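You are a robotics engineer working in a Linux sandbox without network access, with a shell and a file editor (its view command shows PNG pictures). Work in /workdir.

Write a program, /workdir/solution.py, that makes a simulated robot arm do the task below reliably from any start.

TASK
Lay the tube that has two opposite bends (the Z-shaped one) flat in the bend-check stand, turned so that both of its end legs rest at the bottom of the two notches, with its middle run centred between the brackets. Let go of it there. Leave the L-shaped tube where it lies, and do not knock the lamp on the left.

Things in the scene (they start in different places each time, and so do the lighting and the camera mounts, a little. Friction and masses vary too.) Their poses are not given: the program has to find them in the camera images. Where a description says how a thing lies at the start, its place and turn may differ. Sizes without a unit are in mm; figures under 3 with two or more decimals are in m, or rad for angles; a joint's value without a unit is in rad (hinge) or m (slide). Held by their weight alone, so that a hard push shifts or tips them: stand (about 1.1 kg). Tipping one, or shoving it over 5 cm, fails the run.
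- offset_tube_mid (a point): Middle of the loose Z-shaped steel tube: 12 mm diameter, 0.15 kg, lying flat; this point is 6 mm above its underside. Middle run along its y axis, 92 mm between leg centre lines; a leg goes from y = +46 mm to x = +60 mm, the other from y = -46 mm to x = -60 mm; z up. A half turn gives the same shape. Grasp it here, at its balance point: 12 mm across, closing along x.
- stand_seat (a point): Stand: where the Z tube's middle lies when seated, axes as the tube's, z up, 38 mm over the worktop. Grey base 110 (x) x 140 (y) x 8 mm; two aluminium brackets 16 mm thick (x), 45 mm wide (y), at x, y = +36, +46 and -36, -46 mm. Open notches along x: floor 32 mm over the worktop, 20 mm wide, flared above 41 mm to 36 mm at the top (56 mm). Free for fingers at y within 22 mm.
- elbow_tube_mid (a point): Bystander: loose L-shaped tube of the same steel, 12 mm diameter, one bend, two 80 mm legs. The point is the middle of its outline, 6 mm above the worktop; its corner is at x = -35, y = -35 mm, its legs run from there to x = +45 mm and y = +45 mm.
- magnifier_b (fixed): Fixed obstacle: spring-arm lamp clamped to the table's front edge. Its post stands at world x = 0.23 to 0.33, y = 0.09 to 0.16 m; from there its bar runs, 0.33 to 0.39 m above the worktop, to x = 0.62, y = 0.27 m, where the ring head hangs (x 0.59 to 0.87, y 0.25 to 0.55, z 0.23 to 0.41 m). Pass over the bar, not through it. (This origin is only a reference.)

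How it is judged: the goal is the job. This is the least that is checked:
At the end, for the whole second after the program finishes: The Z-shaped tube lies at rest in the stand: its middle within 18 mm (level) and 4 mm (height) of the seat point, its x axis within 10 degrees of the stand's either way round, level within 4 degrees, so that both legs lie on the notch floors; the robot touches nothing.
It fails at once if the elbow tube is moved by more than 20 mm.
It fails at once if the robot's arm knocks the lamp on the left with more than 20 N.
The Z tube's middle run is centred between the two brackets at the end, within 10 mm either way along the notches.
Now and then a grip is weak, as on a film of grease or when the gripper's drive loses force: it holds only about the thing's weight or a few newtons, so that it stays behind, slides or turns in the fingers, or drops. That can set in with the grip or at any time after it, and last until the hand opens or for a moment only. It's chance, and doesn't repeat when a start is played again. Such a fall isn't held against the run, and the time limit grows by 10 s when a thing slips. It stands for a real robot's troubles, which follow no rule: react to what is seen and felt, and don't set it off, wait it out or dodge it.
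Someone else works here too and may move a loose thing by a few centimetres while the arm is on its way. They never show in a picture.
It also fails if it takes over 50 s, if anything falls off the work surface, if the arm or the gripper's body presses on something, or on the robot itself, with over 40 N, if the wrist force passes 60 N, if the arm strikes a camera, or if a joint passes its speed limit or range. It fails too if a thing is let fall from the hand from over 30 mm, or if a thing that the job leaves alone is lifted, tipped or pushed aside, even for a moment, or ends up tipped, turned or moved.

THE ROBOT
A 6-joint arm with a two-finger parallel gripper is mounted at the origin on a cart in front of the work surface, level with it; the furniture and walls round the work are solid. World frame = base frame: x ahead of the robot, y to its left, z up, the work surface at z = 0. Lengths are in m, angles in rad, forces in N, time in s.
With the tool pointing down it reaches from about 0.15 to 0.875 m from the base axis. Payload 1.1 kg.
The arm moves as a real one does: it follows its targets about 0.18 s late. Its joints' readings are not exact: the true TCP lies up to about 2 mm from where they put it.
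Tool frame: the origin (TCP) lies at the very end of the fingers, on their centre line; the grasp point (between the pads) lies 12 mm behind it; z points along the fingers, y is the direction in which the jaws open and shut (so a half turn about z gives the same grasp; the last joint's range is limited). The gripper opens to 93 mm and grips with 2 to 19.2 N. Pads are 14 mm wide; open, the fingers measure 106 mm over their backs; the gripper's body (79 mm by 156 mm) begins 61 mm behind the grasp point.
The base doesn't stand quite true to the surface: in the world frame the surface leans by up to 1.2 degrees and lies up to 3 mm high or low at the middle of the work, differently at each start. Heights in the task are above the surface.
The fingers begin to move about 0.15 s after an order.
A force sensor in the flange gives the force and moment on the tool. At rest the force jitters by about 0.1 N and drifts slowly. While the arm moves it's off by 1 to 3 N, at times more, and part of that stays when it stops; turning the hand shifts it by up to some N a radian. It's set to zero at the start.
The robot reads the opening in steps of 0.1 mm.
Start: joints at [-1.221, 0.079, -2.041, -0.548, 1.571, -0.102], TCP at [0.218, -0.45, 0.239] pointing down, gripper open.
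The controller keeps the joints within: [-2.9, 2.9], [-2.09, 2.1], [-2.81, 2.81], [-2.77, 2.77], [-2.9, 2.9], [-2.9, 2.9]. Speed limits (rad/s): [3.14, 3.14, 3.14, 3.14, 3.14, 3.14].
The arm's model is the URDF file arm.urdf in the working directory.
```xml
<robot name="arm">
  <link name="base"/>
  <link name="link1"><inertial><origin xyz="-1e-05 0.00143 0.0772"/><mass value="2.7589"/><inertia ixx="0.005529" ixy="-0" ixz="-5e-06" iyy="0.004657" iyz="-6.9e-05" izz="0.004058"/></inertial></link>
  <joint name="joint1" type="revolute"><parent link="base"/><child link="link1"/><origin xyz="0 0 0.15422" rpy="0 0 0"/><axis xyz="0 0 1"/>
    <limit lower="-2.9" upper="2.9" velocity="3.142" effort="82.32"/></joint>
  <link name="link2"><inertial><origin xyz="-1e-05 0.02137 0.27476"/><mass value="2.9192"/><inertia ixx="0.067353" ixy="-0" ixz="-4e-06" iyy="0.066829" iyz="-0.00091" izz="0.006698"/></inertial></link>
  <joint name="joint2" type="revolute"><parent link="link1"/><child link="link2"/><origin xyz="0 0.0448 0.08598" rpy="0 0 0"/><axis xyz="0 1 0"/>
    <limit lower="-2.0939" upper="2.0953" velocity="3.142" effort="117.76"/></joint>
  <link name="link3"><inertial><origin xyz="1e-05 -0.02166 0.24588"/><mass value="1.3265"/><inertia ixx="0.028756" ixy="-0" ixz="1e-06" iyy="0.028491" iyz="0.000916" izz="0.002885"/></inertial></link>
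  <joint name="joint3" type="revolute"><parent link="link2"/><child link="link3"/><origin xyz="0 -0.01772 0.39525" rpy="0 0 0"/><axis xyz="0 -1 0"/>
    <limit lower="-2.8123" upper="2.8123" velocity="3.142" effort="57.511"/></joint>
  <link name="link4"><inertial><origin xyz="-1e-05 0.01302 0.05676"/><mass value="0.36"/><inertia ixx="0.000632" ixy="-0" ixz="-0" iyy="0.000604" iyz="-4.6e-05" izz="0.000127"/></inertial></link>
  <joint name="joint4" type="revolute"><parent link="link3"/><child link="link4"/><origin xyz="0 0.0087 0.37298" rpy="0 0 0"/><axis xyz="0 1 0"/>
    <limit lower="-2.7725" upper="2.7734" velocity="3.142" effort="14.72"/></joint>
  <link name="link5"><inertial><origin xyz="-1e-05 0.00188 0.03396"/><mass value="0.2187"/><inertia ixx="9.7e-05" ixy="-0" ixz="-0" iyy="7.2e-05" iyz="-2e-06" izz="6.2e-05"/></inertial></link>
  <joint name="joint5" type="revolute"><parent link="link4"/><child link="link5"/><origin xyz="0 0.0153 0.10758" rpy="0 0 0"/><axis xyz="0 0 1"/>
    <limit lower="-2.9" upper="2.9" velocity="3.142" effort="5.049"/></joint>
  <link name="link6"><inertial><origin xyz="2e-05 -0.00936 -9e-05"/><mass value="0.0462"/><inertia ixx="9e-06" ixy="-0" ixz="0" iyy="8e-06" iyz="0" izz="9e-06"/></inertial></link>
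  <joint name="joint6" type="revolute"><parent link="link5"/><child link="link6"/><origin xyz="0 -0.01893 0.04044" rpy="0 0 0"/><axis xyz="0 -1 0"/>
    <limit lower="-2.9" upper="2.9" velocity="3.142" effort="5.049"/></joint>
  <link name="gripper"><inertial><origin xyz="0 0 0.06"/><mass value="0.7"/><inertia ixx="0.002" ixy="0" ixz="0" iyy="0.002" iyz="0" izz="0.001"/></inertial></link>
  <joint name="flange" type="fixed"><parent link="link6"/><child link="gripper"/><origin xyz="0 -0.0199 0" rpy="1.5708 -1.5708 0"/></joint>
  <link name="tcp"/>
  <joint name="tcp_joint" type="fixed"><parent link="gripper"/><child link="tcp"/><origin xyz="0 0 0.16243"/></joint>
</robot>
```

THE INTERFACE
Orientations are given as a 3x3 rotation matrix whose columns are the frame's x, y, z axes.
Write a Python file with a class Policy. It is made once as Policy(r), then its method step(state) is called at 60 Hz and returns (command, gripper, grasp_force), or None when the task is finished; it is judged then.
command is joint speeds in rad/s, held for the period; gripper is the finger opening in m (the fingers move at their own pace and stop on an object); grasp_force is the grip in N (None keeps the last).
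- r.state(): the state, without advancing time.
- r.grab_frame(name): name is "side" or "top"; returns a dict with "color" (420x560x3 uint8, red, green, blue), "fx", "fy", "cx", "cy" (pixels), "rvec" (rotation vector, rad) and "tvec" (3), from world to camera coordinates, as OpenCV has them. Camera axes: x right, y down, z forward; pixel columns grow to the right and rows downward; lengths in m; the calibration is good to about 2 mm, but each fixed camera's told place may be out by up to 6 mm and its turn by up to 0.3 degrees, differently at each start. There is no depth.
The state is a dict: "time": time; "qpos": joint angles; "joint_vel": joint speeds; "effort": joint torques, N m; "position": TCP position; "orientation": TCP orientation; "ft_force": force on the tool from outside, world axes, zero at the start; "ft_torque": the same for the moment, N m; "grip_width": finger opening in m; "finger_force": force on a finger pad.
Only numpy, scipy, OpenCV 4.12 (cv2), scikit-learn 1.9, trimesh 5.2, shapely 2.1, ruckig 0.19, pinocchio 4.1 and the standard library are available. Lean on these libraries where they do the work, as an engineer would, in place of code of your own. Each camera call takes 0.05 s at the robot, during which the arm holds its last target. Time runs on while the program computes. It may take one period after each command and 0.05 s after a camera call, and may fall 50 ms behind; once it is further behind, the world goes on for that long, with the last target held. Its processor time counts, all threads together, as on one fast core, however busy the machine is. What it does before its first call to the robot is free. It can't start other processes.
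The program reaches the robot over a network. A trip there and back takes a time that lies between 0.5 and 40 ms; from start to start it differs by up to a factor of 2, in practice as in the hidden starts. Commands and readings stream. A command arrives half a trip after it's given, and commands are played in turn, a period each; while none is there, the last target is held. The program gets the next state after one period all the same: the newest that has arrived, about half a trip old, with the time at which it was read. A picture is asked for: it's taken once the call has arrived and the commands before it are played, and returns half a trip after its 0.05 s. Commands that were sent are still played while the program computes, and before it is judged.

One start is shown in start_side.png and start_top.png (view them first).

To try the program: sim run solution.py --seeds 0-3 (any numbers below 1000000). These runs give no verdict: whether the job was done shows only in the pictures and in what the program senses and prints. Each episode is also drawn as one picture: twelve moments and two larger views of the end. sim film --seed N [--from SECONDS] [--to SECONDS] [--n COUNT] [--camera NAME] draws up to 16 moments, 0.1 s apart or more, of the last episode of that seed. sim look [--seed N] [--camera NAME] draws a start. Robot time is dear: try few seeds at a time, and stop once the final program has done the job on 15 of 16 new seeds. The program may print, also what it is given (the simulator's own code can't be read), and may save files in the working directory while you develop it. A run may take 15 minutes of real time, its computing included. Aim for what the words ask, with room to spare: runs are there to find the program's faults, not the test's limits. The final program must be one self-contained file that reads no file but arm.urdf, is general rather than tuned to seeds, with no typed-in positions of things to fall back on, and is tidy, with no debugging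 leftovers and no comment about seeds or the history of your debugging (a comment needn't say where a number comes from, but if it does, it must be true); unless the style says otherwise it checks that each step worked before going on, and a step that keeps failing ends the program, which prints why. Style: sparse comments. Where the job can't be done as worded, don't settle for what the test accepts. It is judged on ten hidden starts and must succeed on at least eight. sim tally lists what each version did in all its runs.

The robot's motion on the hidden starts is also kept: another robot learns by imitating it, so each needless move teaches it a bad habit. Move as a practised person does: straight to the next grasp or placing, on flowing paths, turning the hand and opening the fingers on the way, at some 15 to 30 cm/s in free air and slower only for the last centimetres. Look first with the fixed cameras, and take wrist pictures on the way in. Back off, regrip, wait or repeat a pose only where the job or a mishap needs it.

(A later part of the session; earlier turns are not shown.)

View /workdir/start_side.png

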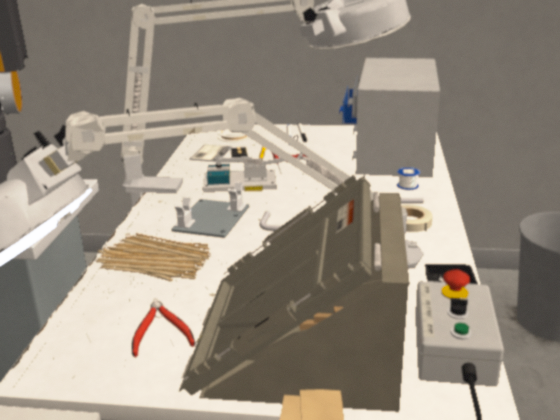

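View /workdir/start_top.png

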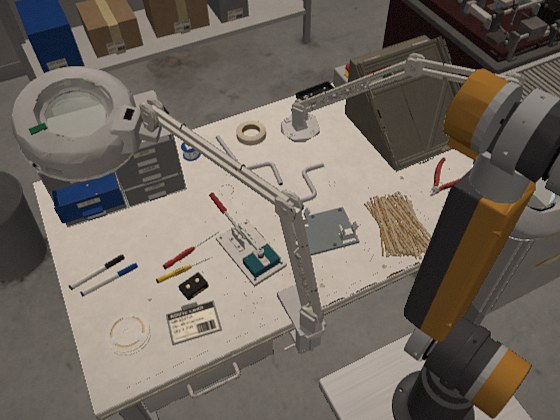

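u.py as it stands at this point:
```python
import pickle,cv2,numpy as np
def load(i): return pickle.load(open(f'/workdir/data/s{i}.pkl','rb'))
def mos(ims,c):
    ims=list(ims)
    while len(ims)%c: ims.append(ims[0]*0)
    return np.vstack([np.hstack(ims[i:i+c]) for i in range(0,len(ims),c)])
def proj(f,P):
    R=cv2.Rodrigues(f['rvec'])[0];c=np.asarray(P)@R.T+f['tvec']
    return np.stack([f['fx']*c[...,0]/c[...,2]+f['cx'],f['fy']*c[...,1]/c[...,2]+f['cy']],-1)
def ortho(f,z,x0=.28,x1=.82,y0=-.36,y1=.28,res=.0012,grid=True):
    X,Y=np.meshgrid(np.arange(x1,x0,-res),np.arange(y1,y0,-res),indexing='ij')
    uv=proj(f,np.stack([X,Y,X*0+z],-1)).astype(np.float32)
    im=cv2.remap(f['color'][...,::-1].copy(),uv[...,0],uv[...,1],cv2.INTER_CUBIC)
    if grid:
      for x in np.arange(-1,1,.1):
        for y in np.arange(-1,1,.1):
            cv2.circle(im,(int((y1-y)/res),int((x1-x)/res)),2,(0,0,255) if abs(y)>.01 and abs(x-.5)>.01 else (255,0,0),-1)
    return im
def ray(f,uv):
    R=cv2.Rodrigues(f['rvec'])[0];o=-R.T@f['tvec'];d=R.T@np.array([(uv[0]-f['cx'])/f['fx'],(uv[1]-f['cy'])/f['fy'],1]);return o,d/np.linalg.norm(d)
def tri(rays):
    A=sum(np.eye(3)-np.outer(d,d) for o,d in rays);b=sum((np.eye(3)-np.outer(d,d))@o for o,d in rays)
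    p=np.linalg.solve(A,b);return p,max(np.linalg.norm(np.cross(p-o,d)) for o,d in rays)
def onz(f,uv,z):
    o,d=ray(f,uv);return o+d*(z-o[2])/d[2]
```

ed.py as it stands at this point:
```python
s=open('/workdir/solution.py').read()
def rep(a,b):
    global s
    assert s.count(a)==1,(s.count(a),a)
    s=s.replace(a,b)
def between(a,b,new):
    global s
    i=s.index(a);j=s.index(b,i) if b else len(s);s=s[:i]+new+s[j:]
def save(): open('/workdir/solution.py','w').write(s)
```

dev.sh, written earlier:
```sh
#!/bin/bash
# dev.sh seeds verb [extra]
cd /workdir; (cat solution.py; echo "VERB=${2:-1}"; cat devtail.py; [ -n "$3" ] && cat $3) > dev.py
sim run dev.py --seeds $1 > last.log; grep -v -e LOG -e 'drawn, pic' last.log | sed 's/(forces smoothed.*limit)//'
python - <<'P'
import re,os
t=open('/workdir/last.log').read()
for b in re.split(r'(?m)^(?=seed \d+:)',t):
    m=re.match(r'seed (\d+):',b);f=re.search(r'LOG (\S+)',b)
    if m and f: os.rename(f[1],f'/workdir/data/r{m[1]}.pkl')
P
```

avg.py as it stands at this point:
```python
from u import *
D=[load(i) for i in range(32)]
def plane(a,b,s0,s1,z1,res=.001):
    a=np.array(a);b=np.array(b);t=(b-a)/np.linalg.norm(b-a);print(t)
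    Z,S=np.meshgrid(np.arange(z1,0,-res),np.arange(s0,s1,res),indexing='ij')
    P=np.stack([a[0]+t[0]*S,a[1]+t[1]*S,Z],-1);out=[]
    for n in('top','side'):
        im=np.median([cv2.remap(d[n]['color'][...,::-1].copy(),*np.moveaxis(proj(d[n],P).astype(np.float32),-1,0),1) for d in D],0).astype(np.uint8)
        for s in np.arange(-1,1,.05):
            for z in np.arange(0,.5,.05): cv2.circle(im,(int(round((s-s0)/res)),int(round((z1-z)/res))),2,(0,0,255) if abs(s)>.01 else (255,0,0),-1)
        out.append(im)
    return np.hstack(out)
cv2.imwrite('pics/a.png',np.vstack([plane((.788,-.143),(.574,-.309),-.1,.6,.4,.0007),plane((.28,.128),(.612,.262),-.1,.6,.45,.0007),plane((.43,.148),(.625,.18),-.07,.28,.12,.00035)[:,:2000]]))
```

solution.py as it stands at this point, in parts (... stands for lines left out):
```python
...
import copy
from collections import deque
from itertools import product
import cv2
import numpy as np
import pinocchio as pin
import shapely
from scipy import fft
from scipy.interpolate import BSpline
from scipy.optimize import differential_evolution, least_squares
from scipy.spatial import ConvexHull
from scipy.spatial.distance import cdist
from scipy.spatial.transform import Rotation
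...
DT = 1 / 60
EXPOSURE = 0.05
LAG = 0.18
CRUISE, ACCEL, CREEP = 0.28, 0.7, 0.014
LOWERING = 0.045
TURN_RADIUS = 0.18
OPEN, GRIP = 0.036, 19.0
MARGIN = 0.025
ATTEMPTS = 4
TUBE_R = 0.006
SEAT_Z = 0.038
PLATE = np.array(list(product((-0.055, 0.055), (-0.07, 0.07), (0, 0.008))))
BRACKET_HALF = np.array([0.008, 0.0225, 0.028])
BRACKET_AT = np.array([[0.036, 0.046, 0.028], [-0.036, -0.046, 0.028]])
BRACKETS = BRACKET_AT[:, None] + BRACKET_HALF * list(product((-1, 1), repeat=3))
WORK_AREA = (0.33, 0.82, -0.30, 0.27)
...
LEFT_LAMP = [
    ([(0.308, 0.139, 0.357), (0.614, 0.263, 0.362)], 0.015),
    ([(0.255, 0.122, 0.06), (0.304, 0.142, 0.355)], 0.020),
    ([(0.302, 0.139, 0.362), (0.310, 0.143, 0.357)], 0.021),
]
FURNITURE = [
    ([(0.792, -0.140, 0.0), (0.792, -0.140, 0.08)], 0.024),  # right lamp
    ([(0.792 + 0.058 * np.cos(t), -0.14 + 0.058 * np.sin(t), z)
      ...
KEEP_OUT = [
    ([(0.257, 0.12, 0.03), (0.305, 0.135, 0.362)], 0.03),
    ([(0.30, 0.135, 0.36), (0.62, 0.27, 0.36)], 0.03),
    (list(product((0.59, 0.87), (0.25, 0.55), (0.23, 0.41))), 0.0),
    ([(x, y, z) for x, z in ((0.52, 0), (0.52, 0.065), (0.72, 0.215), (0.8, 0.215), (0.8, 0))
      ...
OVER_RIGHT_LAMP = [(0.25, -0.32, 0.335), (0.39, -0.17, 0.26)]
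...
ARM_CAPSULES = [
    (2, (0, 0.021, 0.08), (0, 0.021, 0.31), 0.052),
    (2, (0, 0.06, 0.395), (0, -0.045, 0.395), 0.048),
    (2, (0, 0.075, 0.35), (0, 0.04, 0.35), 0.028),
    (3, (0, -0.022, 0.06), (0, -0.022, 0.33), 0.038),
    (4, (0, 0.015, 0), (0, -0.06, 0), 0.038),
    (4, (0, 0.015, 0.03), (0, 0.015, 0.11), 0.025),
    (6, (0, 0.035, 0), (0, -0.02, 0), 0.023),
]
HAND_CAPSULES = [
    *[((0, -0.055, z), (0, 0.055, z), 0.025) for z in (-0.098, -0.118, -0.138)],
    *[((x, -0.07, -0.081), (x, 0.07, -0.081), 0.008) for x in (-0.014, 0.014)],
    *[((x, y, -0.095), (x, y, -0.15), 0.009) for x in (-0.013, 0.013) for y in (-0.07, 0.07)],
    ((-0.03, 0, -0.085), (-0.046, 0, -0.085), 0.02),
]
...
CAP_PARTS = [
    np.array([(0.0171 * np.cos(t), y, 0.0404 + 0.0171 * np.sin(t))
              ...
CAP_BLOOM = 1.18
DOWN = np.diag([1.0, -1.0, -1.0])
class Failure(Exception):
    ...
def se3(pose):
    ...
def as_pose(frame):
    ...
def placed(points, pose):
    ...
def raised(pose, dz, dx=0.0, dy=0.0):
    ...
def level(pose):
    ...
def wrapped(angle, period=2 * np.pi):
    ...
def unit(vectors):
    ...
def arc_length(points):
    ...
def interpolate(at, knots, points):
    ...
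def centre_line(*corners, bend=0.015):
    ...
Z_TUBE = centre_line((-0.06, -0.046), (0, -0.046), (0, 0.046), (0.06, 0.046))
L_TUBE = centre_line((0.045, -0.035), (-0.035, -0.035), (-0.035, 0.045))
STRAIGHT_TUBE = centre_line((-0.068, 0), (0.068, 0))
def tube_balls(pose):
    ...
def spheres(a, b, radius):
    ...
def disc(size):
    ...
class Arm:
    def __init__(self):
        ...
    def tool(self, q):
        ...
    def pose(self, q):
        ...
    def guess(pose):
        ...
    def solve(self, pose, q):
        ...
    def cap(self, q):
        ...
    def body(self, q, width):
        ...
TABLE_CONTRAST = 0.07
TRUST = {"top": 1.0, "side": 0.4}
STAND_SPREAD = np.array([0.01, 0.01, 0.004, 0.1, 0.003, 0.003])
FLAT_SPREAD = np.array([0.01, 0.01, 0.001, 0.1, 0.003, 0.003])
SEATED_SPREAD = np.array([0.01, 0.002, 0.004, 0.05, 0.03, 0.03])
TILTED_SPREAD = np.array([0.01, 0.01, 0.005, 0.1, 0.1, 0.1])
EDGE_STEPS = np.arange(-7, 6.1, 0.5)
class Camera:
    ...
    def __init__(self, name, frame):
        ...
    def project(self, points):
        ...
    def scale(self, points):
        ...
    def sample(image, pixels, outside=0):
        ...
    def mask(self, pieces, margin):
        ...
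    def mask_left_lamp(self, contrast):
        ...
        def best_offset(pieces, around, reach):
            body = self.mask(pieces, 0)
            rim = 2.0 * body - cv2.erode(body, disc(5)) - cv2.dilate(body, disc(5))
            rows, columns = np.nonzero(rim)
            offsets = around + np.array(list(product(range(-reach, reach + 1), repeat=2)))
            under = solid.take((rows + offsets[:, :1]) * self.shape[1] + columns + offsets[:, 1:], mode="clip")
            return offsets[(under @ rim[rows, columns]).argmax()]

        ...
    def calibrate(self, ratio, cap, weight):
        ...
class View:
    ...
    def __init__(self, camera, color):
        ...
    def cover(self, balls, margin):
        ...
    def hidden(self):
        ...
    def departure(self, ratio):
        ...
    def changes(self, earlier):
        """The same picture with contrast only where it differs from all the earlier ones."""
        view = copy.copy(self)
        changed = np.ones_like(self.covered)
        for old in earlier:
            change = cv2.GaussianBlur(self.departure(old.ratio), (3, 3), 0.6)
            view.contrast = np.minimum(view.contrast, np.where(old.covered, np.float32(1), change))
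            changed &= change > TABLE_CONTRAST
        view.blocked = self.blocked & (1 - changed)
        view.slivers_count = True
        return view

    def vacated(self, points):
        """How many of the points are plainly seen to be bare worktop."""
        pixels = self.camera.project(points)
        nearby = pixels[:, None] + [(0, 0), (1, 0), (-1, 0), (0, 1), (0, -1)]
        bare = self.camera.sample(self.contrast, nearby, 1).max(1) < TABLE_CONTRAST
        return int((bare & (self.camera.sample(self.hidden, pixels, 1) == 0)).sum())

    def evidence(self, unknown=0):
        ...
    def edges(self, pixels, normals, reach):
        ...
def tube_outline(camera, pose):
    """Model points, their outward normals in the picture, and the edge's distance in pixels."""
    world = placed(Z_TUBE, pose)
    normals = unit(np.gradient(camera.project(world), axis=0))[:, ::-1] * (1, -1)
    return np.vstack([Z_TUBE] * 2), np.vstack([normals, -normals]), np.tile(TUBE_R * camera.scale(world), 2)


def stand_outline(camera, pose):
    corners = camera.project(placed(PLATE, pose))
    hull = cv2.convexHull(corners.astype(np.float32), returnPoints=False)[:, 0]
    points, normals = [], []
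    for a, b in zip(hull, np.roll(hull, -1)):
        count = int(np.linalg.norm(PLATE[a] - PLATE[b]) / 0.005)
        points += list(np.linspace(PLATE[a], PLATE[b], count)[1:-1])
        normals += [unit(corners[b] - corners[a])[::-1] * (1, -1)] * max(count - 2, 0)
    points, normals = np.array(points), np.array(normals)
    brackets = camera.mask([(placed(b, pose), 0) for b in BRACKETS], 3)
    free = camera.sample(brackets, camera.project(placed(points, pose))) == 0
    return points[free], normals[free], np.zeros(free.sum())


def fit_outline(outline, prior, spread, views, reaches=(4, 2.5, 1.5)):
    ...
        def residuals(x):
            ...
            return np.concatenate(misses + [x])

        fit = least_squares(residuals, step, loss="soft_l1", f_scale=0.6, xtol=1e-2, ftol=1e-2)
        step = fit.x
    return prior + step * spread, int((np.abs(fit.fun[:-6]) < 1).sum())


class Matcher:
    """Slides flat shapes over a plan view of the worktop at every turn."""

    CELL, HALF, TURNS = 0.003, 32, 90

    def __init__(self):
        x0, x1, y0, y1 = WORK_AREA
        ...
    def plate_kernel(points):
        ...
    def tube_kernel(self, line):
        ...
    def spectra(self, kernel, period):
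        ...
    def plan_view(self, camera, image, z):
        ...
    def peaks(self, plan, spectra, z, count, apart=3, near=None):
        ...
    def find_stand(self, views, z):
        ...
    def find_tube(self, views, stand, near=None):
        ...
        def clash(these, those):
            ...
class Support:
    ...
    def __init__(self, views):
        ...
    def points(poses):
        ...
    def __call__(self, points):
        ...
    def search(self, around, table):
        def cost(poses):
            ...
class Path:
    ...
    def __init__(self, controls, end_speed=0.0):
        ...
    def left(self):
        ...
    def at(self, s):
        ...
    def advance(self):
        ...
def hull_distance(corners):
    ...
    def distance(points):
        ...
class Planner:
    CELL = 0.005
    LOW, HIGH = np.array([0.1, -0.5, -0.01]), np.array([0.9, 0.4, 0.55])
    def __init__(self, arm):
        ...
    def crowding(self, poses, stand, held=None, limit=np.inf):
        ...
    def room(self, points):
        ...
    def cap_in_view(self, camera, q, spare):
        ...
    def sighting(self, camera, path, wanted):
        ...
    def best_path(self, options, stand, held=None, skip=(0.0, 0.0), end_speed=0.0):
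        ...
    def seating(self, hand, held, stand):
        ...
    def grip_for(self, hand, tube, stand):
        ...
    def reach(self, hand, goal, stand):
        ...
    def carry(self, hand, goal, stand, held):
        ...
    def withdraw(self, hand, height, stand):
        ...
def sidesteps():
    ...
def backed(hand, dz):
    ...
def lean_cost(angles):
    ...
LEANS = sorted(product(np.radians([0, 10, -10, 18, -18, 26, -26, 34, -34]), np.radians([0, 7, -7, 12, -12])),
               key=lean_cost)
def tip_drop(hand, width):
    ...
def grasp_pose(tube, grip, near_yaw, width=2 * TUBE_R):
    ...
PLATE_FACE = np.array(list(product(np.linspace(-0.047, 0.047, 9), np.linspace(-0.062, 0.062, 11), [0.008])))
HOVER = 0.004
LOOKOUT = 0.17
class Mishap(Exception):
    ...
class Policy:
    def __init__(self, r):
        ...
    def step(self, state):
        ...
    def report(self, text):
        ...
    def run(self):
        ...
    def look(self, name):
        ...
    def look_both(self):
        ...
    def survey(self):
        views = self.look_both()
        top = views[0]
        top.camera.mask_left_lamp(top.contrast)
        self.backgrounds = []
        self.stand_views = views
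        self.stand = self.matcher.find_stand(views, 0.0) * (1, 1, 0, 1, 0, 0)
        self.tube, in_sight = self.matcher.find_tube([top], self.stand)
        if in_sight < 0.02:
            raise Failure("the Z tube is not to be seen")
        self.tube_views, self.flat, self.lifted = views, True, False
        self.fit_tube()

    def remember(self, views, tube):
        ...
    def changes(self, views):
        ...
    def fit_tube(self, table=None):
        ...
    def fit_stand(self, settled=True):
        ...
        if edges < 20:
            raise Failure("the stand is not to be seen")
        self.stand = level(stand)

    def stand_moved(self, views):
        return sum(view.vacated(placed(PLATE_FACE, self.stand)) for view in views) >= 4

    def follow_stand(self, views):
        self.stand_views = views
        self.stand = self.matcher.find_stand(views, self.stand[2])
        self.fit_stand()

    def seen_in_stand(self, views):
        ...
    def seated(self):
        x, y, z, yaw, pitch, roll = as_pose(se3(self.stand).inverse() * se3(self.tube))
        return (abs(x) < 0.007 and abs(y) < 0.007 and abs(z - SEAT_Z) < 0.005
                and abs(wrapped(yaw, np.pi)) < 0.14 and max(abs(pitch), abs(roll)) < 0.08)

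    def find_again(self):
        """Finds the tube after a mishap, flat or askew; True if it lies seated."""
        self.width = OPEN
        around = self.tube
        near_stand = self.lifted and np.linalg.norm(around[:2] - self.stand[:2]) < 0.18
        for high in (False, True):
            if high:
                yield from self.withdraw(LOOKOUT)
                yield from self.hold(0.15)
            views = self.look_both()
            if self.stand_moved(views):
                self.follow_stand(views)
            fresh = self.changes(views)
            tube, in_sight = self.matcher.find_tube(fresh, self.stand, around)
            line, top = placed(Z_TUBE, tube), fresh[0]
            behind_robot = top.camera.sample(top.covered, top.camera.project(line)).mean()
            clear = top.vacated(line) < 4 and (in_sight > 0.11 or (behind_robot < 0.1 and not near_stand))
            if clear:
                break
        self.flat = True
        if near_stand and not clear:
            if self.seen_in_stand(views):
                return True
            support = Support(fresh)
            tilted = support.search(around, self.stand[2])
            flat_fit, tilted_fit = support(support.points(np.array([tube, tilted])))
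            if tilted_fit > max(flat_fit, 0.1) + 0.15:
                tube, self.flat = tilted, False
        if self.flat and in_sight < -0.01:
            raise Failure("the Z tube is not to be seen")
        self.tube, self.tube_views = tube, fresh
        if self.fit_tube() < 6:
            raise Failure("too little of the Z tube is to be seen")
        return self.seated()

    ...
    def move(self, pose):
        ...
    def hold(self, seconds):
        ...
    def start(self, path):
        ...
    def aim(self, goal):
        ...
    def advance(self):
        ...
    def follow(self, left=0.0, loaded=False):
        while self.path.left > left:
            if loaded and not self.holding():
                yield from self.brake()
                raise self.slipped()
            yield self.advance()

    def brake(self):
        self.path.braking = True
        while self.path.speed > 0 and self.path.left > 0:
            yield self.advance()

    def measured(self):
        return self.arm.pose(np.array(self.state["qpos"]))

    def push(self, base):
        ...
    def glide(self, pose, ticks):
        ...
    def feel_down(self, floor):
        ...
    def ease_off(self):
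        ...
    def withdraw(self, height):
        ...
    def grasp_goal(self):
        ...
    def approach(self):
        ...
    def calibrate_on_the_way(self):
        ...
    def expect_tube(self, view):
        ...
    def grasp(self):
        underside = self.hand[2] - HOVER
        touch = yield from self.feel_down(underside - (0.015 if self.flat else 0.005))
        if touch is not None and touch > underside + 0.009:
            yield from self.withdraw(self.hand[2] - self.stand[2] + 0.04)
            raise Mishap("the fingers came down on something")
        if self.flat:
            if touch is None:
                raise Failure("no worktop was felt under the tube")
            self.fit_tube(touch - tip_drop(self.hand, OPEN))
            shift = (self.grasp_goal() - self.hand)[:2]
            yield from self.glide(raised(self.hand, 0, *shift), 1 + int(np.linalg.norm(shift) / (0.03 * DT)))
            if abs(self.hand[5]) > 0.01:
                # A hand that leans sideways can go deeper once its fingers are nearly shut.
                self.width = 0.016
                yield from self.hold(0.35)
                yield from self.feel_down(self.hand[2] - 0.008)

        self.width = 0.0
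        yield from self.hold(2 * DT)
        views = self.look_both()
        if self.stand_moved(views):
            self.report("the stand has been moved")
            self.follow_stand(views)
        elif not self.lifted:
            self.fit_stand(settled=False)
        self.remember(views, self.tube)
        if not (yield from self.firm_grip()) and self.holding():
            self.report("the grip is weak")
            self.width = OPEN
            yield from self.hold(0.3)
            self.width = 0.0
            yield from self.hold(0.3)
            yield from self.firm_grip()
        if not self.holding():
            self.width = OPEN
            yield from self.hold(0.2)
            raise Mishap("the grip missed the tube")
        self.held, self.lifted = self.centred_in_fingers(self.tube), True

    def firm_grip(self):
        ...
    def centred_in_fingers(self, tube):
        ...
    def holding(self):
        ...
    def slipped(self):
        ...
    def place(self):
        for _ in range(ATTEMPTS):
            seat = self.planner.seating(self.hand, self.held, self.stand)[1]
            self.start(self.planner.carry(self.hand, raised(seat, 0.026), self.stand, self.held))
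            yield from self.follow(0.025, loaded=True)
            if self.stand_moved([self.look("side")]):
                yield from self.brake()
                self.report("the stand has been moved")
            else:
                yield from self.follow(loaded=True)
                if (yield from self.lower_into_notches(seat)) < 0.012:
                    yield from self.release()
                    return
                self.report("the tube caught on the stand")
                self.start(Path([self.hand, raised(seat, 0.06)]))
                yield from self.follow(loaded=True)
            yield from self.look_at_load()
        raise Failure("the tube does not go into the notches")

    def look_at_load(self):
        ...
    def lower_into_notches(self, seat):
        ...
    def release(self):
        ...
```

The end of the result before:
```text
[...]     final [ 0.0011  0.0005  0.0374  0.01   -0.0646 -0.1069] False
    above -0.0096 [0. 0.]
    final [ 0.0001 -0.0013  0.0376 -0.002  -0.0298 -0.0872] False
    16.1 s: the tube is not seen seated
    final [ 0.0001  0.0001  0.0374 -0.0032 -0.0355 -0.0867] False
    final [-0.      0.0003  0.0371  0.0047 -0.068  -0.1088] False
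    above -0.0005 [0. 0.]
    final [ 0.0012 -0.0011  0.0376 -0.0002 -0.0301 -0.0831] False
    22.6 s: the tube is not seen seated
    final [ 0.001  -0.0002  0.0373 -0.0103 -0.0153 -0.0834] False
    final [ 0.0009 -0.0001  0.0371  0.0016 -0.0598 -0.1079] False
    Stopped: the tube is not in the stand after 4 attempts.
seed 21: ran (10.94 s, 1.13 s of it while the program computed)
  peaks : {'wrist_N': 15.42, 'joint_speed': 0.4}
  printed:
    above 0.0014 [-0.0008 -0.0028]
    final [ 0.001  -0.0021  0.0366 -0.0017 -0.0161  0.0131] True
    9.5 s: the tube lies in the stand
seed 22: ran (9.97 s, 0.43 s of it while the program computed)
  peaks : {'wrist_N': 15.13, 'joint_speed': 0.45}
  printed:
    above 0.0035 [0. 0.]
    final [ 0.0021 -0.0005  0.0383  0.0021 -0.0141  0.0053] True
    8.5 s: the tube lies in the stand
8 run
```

```bash
cd /workdir; cat > gaps.py <<'E'
import sys
from u import *
for s in sys.argv[1:]:
    L=pickle.load(open(f'data/r{s}.pkl','rb'));t=np.array([x[0]['time'] for x in L['steps']]);h=np.array([x[1][:3] for x in L['steps']]);d=np.diff(t)
    print(s,' '.join('%.1f:%.2f(v%.2f)'%(t[i],d[i],np.linalg.norm(h[i]-h[max(i-1,0)])*60) for i in np.flatnonzero(d>.03)))
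E
python gaps.py 15 16 17 18 19 21 22 11
cat > fin.py <<'E'
import sys
from u import *
import solution as S
ims=[]
for a in sys.argv[1:]:
    s,*ix=a.split(':');L=pickle.load(open(f'data/r{s}.pkl','rb'));st=[e for e in L['ev'] if e[0]=='stand'][-1]
    for i in (map(int,ix) if ix else (-1,)):
        n,f,_=L['frames'][i];c=S.Camera(n,f);c.shift=st[3][n];p=c.project(st[2][:3]+[0,0,.025]);k=5
        im=cv2.resize(cv2.getRectSubPix(f['color'][...,::-1].copy(),(101,71),tuple(p.round())),None,fx=k,fy=k,interpolation=2)
        for u in c.project(S.placed(S.Z_TUBE[::4],S.raised(st[2],.038))):cv2.circle(im,tuple(((u-p.round()+[50.5,35.5])*k).astype(int)),1,(0,0,255),-1)
        cv2.putText(im,s,(5,22),0,.8,(0,0,255),2);ims.append(im)
cv2.imwrite('pics/a.png',mos(ims,4))
E
python fin.py 20:-1:-2 15 16 17 18 19 21 22 11 14 30
```

View /workdir/pics/a.png

```text
15 0.0:0.83(v0.00) 3.5:0.08(v0.28) 3.7:0.08(v0.26) 3.8:0.07(v0.25) 4.1:0.08(v0.11) 5.3:0.22(v0.00) 6.8:0.07(v0.15)
16 0.0:0.91(v0.00) 3.7:0.08(v0.28) 4.1:0.16(v0.18) 4.4:0.27(v0.01) 5.4:0.08(v0.10) 6.1:0.20(v0.00) 7.6:0.14(v0.14)
17 0.0:1.35(v0.00) 3.7:0.08(v0.28) 3.9:0.16(v0.27) 4.3:0.08(v0.10) 5.2:0.14(v0.00) 6.7:0.08(v0.14)
18 0.0:0.95(v0.00) 3.6:0.08(v0.27) 3.8:0.19(v0.26) 4.2:0.28(v0.01) 5.2:0.08(v0.10) 6.2:0.14(v0.00) 7.8:0.12(v0.15)
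19 0.0:0.78(v0.00) 3.4:0.08(v0.28) 3.6:0.15(v0.27) 3.8:0.07(v0.26) 4.1:0.08(v0.11) 5.1:0.14(v0.00) 6.7:0.08(v0.15)
21 0.0:1.00(v0.00) 3.8:0.08(v0.28) 4.0:0.21(v0.27) 4.2:0.08(v0.26) 4.5:0.08(v0.10) 5.6:0.13(v0.00) 7.3:0.15(v0.14)
22 0.0:0.52(v0.00) 3.0:0.08(v0.28) 3.2:0.08(v0.27) 3.5:0.08(v0.11) 4.7:0.13(v0.00) 6.5:0.08(v0.15)
11 0.0:0.31(v0.00) 2.9:0.08(v0.28) 3.1:0.14(v0.27) 3.5:0.08(v0.12) 4.4:0.14(v0.00) 5.7:0.08(v0.15)
```

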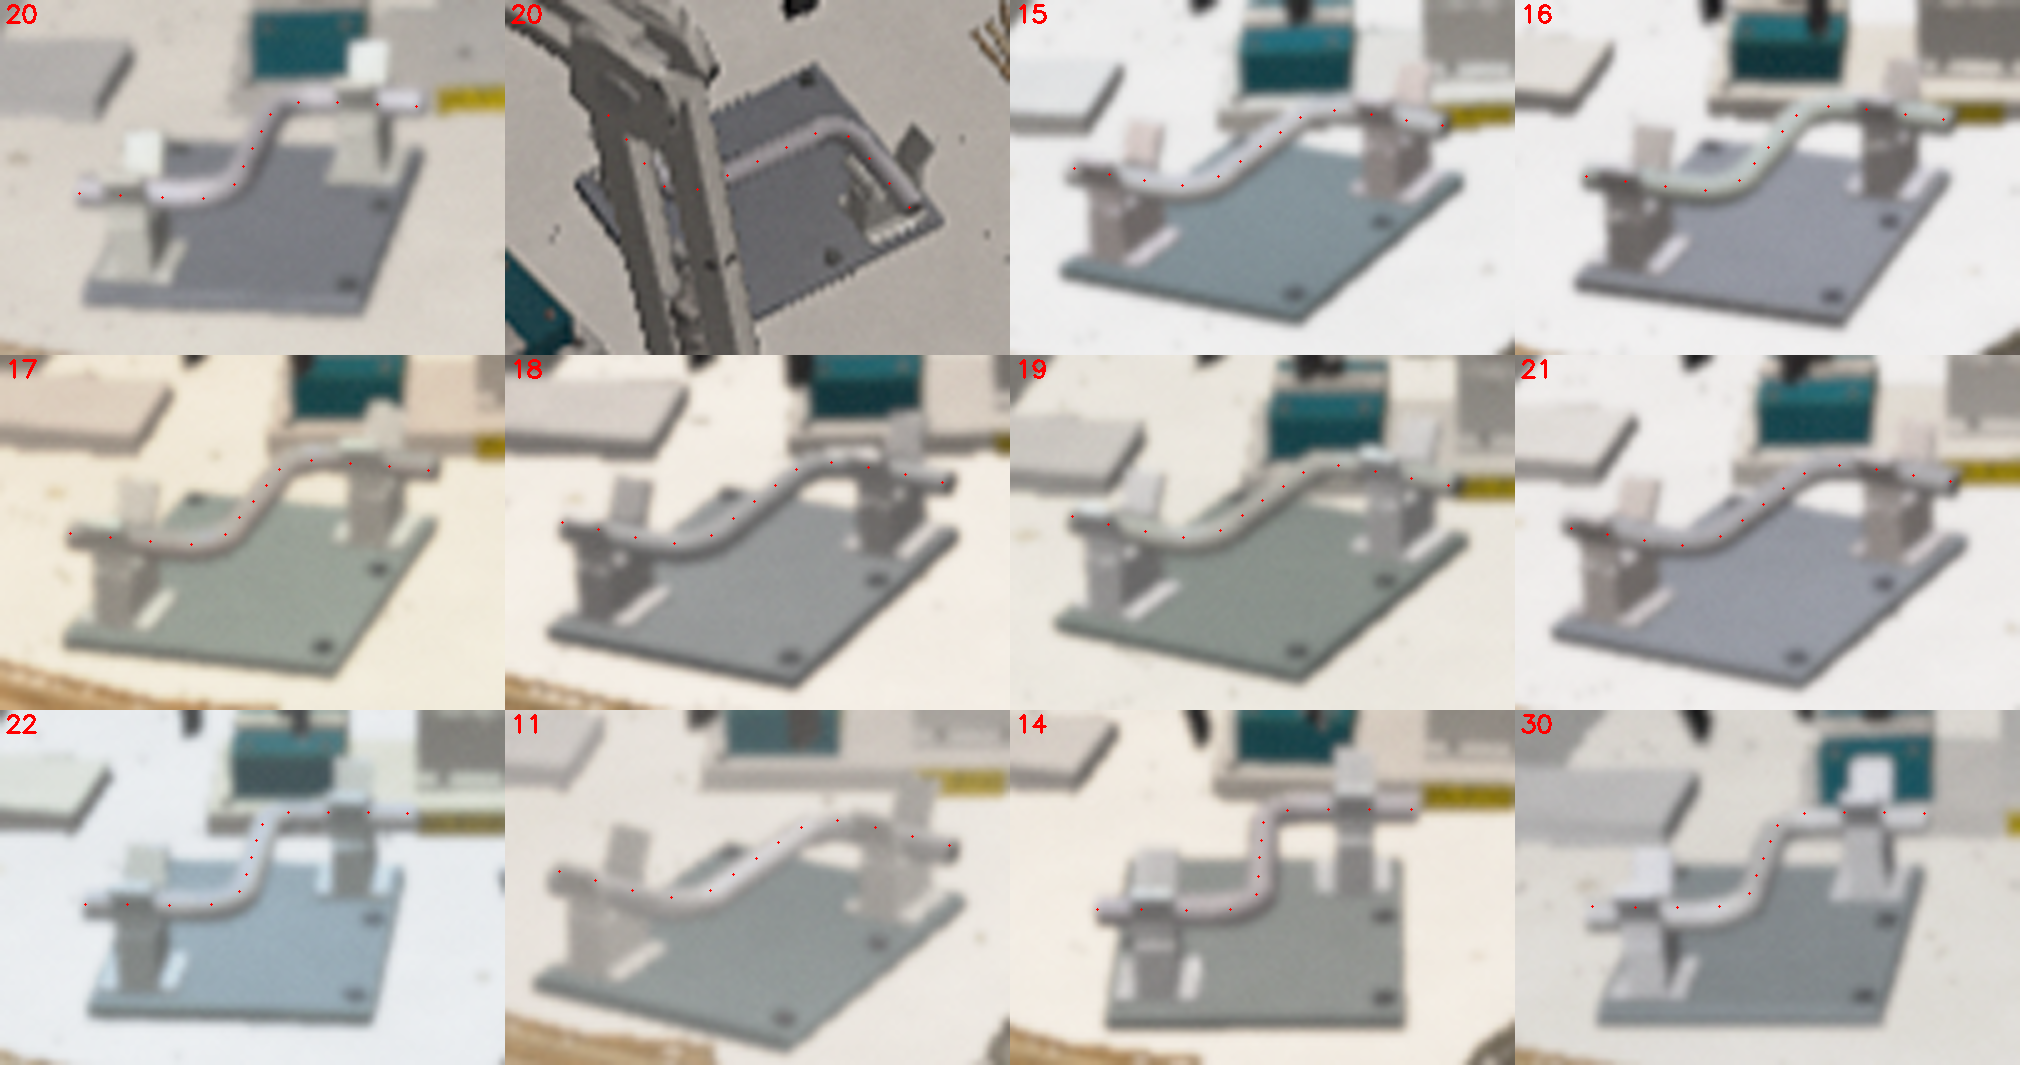

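```bash
cd /workdir; python - <<'E'
from ed import *
between("        view = copy.copy(self)\n        changed","    def vacated",'''        view = copy.copy(self)
        least = np.full_like(self.contrast, np.inf)
        for old in earlier:
            change = cv2.GaussianBlur(self.departure(old.ratio), (3, 3), 0.6)
            np.minimum(least, change, out=least, where=old.covered == 0)
        known = np.isfinite(least)
        view.contrast = np.where(known, least, self.contrast)
        view.blocked = self.blocked & ~(known & (least > TABLE_CONTRAST))
        view.slivers_count = True
        return view

''')
rep("def vacated(self, points):","def vacated(self, points, unknown=0):")
rep("self.camera.sample(self.hidden, pixels, 1) == 0)).sum())","self.camera.sample(self.hidden | unknown, pixels, 1) == 0)).sum())")
rep('''    brackets = camera.mask([(placed(b, pose), 0) for b in BRACKETS], 3)
    free = camera.sample(brackets, camera''','''    free = camera.sample(bracket_mask(camera, pose), camera''')
rep('''def stand_outline(''','''def bracket_mask(camera, stand):
    return camera.mask([(placed(bracket, stand), 0) for bracket in BRACKETS], 3)


def stand_outline(''')
rep('''        return sum(view.vacated(placed(PLATE_FACE, self.stand)) for view in views) >= 4
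''','''        face = placed(PLATE_FACE, self.stand)
        return sum(view.vacated(face, bracket_mask(view.camera, self.stand)) for view in views) >= 4
''')
rep('''class Matcher:''','''def recalibrated(points, pose, prior, spread, cameras):
    """The pose that the corrected cameras see where the uncorrected ones saw this one."""
    seen = [camera.project(placed(points, pose)) - camera.shift for camera in cameras]

    def residuals(x):
        moved = placed(points, prior + x * spread)
        return np.concatenate([(c.project(moved) - old).ravel() for c, old in zip(cameras, seen)] + [0.3 * x])

    return prior + least_squares(residuals, np.zeros(6), method="lm", xtol=1e-2).x * spread


class Matcher:''')
rep("self.matcher.find_stand(views, 0.0) * (1, 1, 0, 1, 0, 0)","self.matcher.find_stand(views, 0.0)")
rep('''        yield self.advance()
        self.stand = self.matcher.find_stand(self.stand_views, 0.0)
        yield self.advance()
        self.fit_stand(settled=False)
        yield self.advance()
        self.fit_tube()
''','''        self.stand = level(recalibrated(PLATE, self.stand, self.stand, STAND_SPREAD, list(self.cameras.values())))
        yield self.advance()
        prior = np.r_[self.tube[:2], self.stand[2] + TUBE_R, self.tube[3:]]
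        self.tube = recalibrated(Z_TUBE[::8], self.tube, prior, FLAT_SPREAD, [self.cameras["top"]])
        yield self.advance()
        self.fit_tube()
        yield self.advance()
''')
rep('''        elif not self.lifted:
            self.fit_stand(settled=False)
''','''        elif not self.lifted:
            self.follow_stand(self.stand_views, settled=False)
''')
rep('''            self.report("the stand has been moved")
            self.follow_stand(views)
        elif not self.lifted:
            self.follow_stand(self.stand_views, settled=False)
''','''            self.follow_stand(views, self.lifted)
        elif not self.lifted:
            self.follow_stand(self.stand_views, settled=False)
''')
rep("def follow_stand(self, views):","def follow_stand(self, views, settled=True):")
rep('''self.stand[2])
        self.fit_stand()
''','''self.stand[2])
        self.fit_stand(settled)
''')
rep('''        self.stand = self.matcher.find_stand(views, self.stand[2])
''','''        table = self.stand[2]
        self.stand = self.matcher.find_stand(views, table)
        if settled:
            self.stand[2] = table
''')
rep('''            if self.stand_moved([self.look("side")]):
''','''            view = self.look("side")
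            view.cover(tube_balls(as_pose(se3(self.measured()) * self.held)), 10)
            if self.stand_moved([view]):
''')
rep("abs(z - SEAT_Z) < 0.005","abs(z - SEAT_Z) < 0.006")
rep("max(abs(pitch), abs(roll)) < 0.08","max(abs(pitch), abs(roll)) < 0.11")
rep("abs(y) < 0.007","abs(y) < 0.009")
save()
E
cat > prof.py <<'E'
from u import *
import solution as S,cProfile,pstats,time
class R:
    def grab_frame(s,n): return s.d[n]
    def state(s): return s.d['st']
r=R();P=S.Policy(r);r.d=load(15);P.state=r.d['st'];P.hand=P.arm.pose(P.state['qpos'])
pr=cProfile.Profile();pr.enable();P.survey();pr.disable();pstats.Stats(pr).sort_stats('cumtime').print_stats('solution',22)
for f in (P.look_both,P.fit_tube,P.fit_stand,lambda:P.follow_stand(P.stand_views),P.survey):
    t=time.process_time();f();print(time.process_time()-t)
E
OMP_NUM_THREADS=1 python prof.py
```

```text
         71448 function calls (71370 primitive calls) in 0.439 seconds

   Ordered by: cumulative time
   List reduced from 350 to 37 due to restriction <'solution'>
   List reduced from 37 to 22 due to restriction <22>

   ncalls  tottime  percall  cumtime  percall filename:lineno(function)
        1    0.001    0.001    0.439    0.439 /workdir/solution.py:860(survey)
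        1    0.001    0.001    0.155    0.155 /workdir/solution.py:521(find_tube)
        4    0.024    0.006    0.129    0.032 /workdir/solution.py:488(peaks)
        1    0.003    0.003    0.102    0.102 /workdir/solution.py:509(find_stand)
        1    0.000    0.000    0.101    0.101 /workdir/solution.py:277(mask_left_lamp)
        3    0.001    0.000    0.099    0.033 /workdir/solution.py:420(fit_outline)
        3    0.087    0.029    0.097    0.032 /workdir/solution.py:281(best_offset)
        1    0.000    0.000    0.046    0.046 /workdir/solution.py:857(look_both)
        2    0.000    0.000    0.046    0.023 /workdir/solution.py:842(look)
        3    0.006    0.002    0.040    0.013 /workdir/solution.py:534(clash)
        1    0.000    0.000    0.033    0.033 /workdir/solution.py:884(fit_tube)
       11    0.013    0.001    0.033    0.003 /workdir/solution.py:372(edges)
        2    0.006    0.003    0.022    0.011 /workdir/solution.py:235(__init__)
        2    0.003    0.002    0.018    0.009 /workdir/solution.py:315(__init__)
      341    0.016    0.000    0.016    0.000 /workdir/solution.py:252(project)
      154    0.003    0.000    0.015    0.000 /workdir/solution.py:432(residuals)
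        8    0.002    0.000    0.012    0.002 /workdir/solution.py:407(stand_outline)
        3    0.002    0.001    0.012    0.004 /workdir/solution.py:485(plan_view)
        2    0.001    0.000    0.008    0.004 /workdir/solution.py:340(departure)
       16    0.002    0.000    0.008    0.000 /workdir/solution.py:265(mask)
      361    0.007    0.000    0.007    0.000 /workdir/solution.py:111(placed)
        2    0.001    0.000    0.004    0.002 /workdir/solution.py:330(cover)


0.01843669400000003
0.019527877999999887
0.02695849999999922
0.10541307000000089
0.34045320299999915
```

```bash
cd /workdir; python - <<'E'
from ed import *
rep("rows, columns = np.nonzero(rim)","rows, columns = np.argwhere(rim)[::5].T")
save()
import glob,pickle,numpy as np
for fn in sorted(glob.glob('data/r[0-9]*.pkl')):
    L=pickle.load(open(fn,'rb'));x=np.array([(s['finger_force'],s['grip_width']*1e3) for s,h,w in L['steps'] if w==0 and s['position'][2]>.03 and s['grip_width']<.014]);print(fn[5:-4],x.min(0).round(1),x.max(0).round(1),end='; ')
E
cat > inj.py <<'E'
_P2=Policy
class Policy(_P2):
    done=False;until=-1
    def move(s,pose):
        v,w,f=super().move(pose)
        if not s.done and s.width==0 and getattr(s,'lifted',False) and s.path.end_speed==LOWERING:
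            if not hasattr(s,'share'): s.share=SHARES[int(s.stand[0]*1e6)%len(SHARES)];print('inject at',s.share)
            if s.path.done>=s.share*s.path.s[-1]: s.done=True;s.until=s.state['time']+.2
        return v,(.018 if s.state['time']<s.until else w),f
E
(echo "SHARES=[0.0,0.3,0.5,0.62,0.75]"; cat inj.py) > inj1.py; ./dev.sh 20 0; ./dev.sh 23-29 0 inj1.py
```

```text
r0 [19.  10.9] [19.  10.9]; r1 [19.  10.9] [19.  10.9]; r10 [19.  10.9] [19.  10.9]; r11 [19.  10.9] [19.  10.9]; r12 [19.  10.9] [19.  10.9]; r13 [19.  10.9] [19.  10.9]; r14 [19.  10.9] [19.  10.9]; r15 [19.  10.9] [19.  10.9]; r16 [19.  10.9] [19.  10.9]; r17 [19.  10.9] [19.  10.9]; r18 [19.  10.9] [19.  10.9]; r19 [19.  10.9] [19.  10.9]; r2 [19.  10.8] [19.  10.8]; r20 [12.5 10.9] [19.  11.1]; r21 [19.  10.9] [19.1 10.9]; r22 [19.  10.9] [19.  10.9]; r3 [19.  10.9] [19.  10.9]; r30 [18.7 10.6] [18.9 10.6]; r4 [19.  10.9] [19.  10.9]; r5 [18.9 10.9] [18.9 10.9]; r6 [19.  10.9] [19.  10.9]; r7 [19.  10.9] [19.  10.9]; r8 [19.  10.9] [19.  10.9]; r9 [19.  10.9] [19.  10.9]; seed 20: ran (10.42 s, 0.23 s of it while the program computed)
  peaks : {'wrist_N': 17.17, 'joint_speed': 0.4}; upsets: ['offset_tube was moved 26 mm at 2.5 s']
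  printed:
    3.6 s: the tube has been moved
    final [ 0.1999 -0.0293  0.0051  1.2576  0.0002 -0.    ] False
    above 0.0034 [0. 0.]
    final [ 0.0021 -0.0023  0.0388  0.0064 -0.0154 -0.0508] True
    9.0 s: the tube lies in the stand
1 run
seed 23: ran (18.17 s, 1.94 s of it while the program computed)
  peaks : {'wrist_N': 19.15, 'joint_speed': 0.5}; upsets: ['offset_tube was moved 27 mm at 2.8 s']
  printed:
    3.8 s: the tube has been moved
    final [ 0.1505 -0.0222  0.006   0.2441  0.0001  0.0001] False
    inject at 0.62
    7.3 s: the tube slipped from the fingers
    final [0.0335 0.0418 0.0567 1.3774 0.7303 0.7141] False
    above -0.0088 [0. 0.]
    final [-0.0022  0.0054  0.0329 -0.0155  0.0202 -0.0086] True
    16.5 s: the tube lies in the stand
seed 24: ran (14.95 s, 1.0 s of it while the program computed)
  peaks : {'wrist_N': 17.04, 'joint_speed': 0.29}; upsets: ['offset_tube was moved 35 mm at 2.9 s']
  printed:
    3.9 s: the tube has been moved
    final [ 0.1406  0.0989  0.0062  0.0231 -0.0003  0.0005] False
    inject at 0.3
    6.9 s: the tube slipped from the fingers
    final [ 0.1149  0.0816  0.0073  0.0626 -0.0001  0.0002] False
    above 0.0026 [0. 0.]
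    final [ 0.001  -0.0011  0.0384 -0.0414 -0.0224  0.0011] True
    13.5 s: the tube lies in the stand
seed 25: ran (14.99 s, 1.09 s of it while the program computed)
  peaks : {'wrist_N': 17.25, 'joint_speed': 0.27}
  printed:
    inject at 0.5
    6.1 s: the tube slipped from the fingers
    final [-0.0696 -0.042   0.0067 -3.0826  0.0066 -0.113 ] False
    above -0.0029 [0.0002 0.0022]
    final [ 0.0044  0.0005  0.0357 -0.1029  0.0279  0.0183] True
    13.4 s: the tube lies in the stand
seed 26: ran (13.54 s, 0.74 s of it while the program computed)
  peaks : {'wrist_N': 17.7, 'joint_speed': 0.4}
  printed:
    inject at 0.3
    6.6 s: the tube slipped from the fingers
    final [ 0.1556 -0.0475  0.0048  2.2433  0.0004 -0.0007] False
    above 0.0022 [0. 0.]
    final [ 0.0013  0.0008  0.0363 -0.0009 -0.0005 -0.0084] True
    12.1 s: the tube lies in the stand
seed 27: ran (14.97 s, 0.72 s of it while the program computed)
  peaks : {'wrist_N': 21.08, 'joint_speed': 0.42}; upsets: ['offset_tube was moved 32 mm at 2.3 s']
  printed:
    3.3 s: the tube has been moved
    final [-0.1511 -0.0156  0.003  -2.0756 -0.0001  0.0001] False
    inject at 0.5
    6.3 s: the tube slipped from the fingers
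    final [-0.0838 -0.0084  0.0093 -2.6723  0.0038 -0.0796] False
    above -0.0017 [0. 0.]
    final [-0.0004 -0.001   0.0363 -0.0075  0.0032 -0.0053] True
    13.3 s: the tube lies in the stand
seed 28: ran (31.03 s, 2.03 s of it while the program computed)
  peaks : {'wrist_N': 14.97, 'joint_speed': 0.78}
  printed:
    inject at 0.75
    8.0 s: the tube slipped from the fingers
    final [-0.0958  0.0032  0.0445  0.7    -0.8113  0.1641] False
    11.8 s: the tube has been moved
    final [-0.0564 -0.0593  0.0158  1.5553 -0.6426 -0.378 ] False
    above -0.0089 [0. 0.]
    20.5 s: the tube is not seen seated
    final [-0.0086 -0.0051  0.0135 -0.0604 -0.2683 -0.0212] False
    above -0.0088 [0. 0.]
    28.2 s: the tube is not seen seated
    final [ 0.0047 -0.0081  0.0109  0.1036 -0.2042  0.0685] False
    Stopped: the tube is not in the stand after 4 attempts.
seed 29: ran (15.01 s, 0.64 s of it while the program computed)
  peaks : {'wrist_N': 17.24, 'joint_speed': 0.25}
  printed:
    inject at 0.5
    5.9 s: the tube slipped from the fingers
    final [ 0.0759 -0.0683  0.005   2.847   0.0001  0.0001] False
    9.2 s: the grip missed the tube
    final [ 0.0753 -0.0677  0.0067  2.8446 -0.0002 -0.0003] False
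    11.4 s: the grip missed the tube
    final [ 0.0752 -0.0678  0.0067  2.8653 -0.0001 -0.0001] False
    13.5 s: the grip missed the tube
    final [ 0.0756 -0.0677  0.0076  2.9287  0.0002 -0.0005] False
    Stopped: the tube is not in the stand after 4 attempts.
7 run
```

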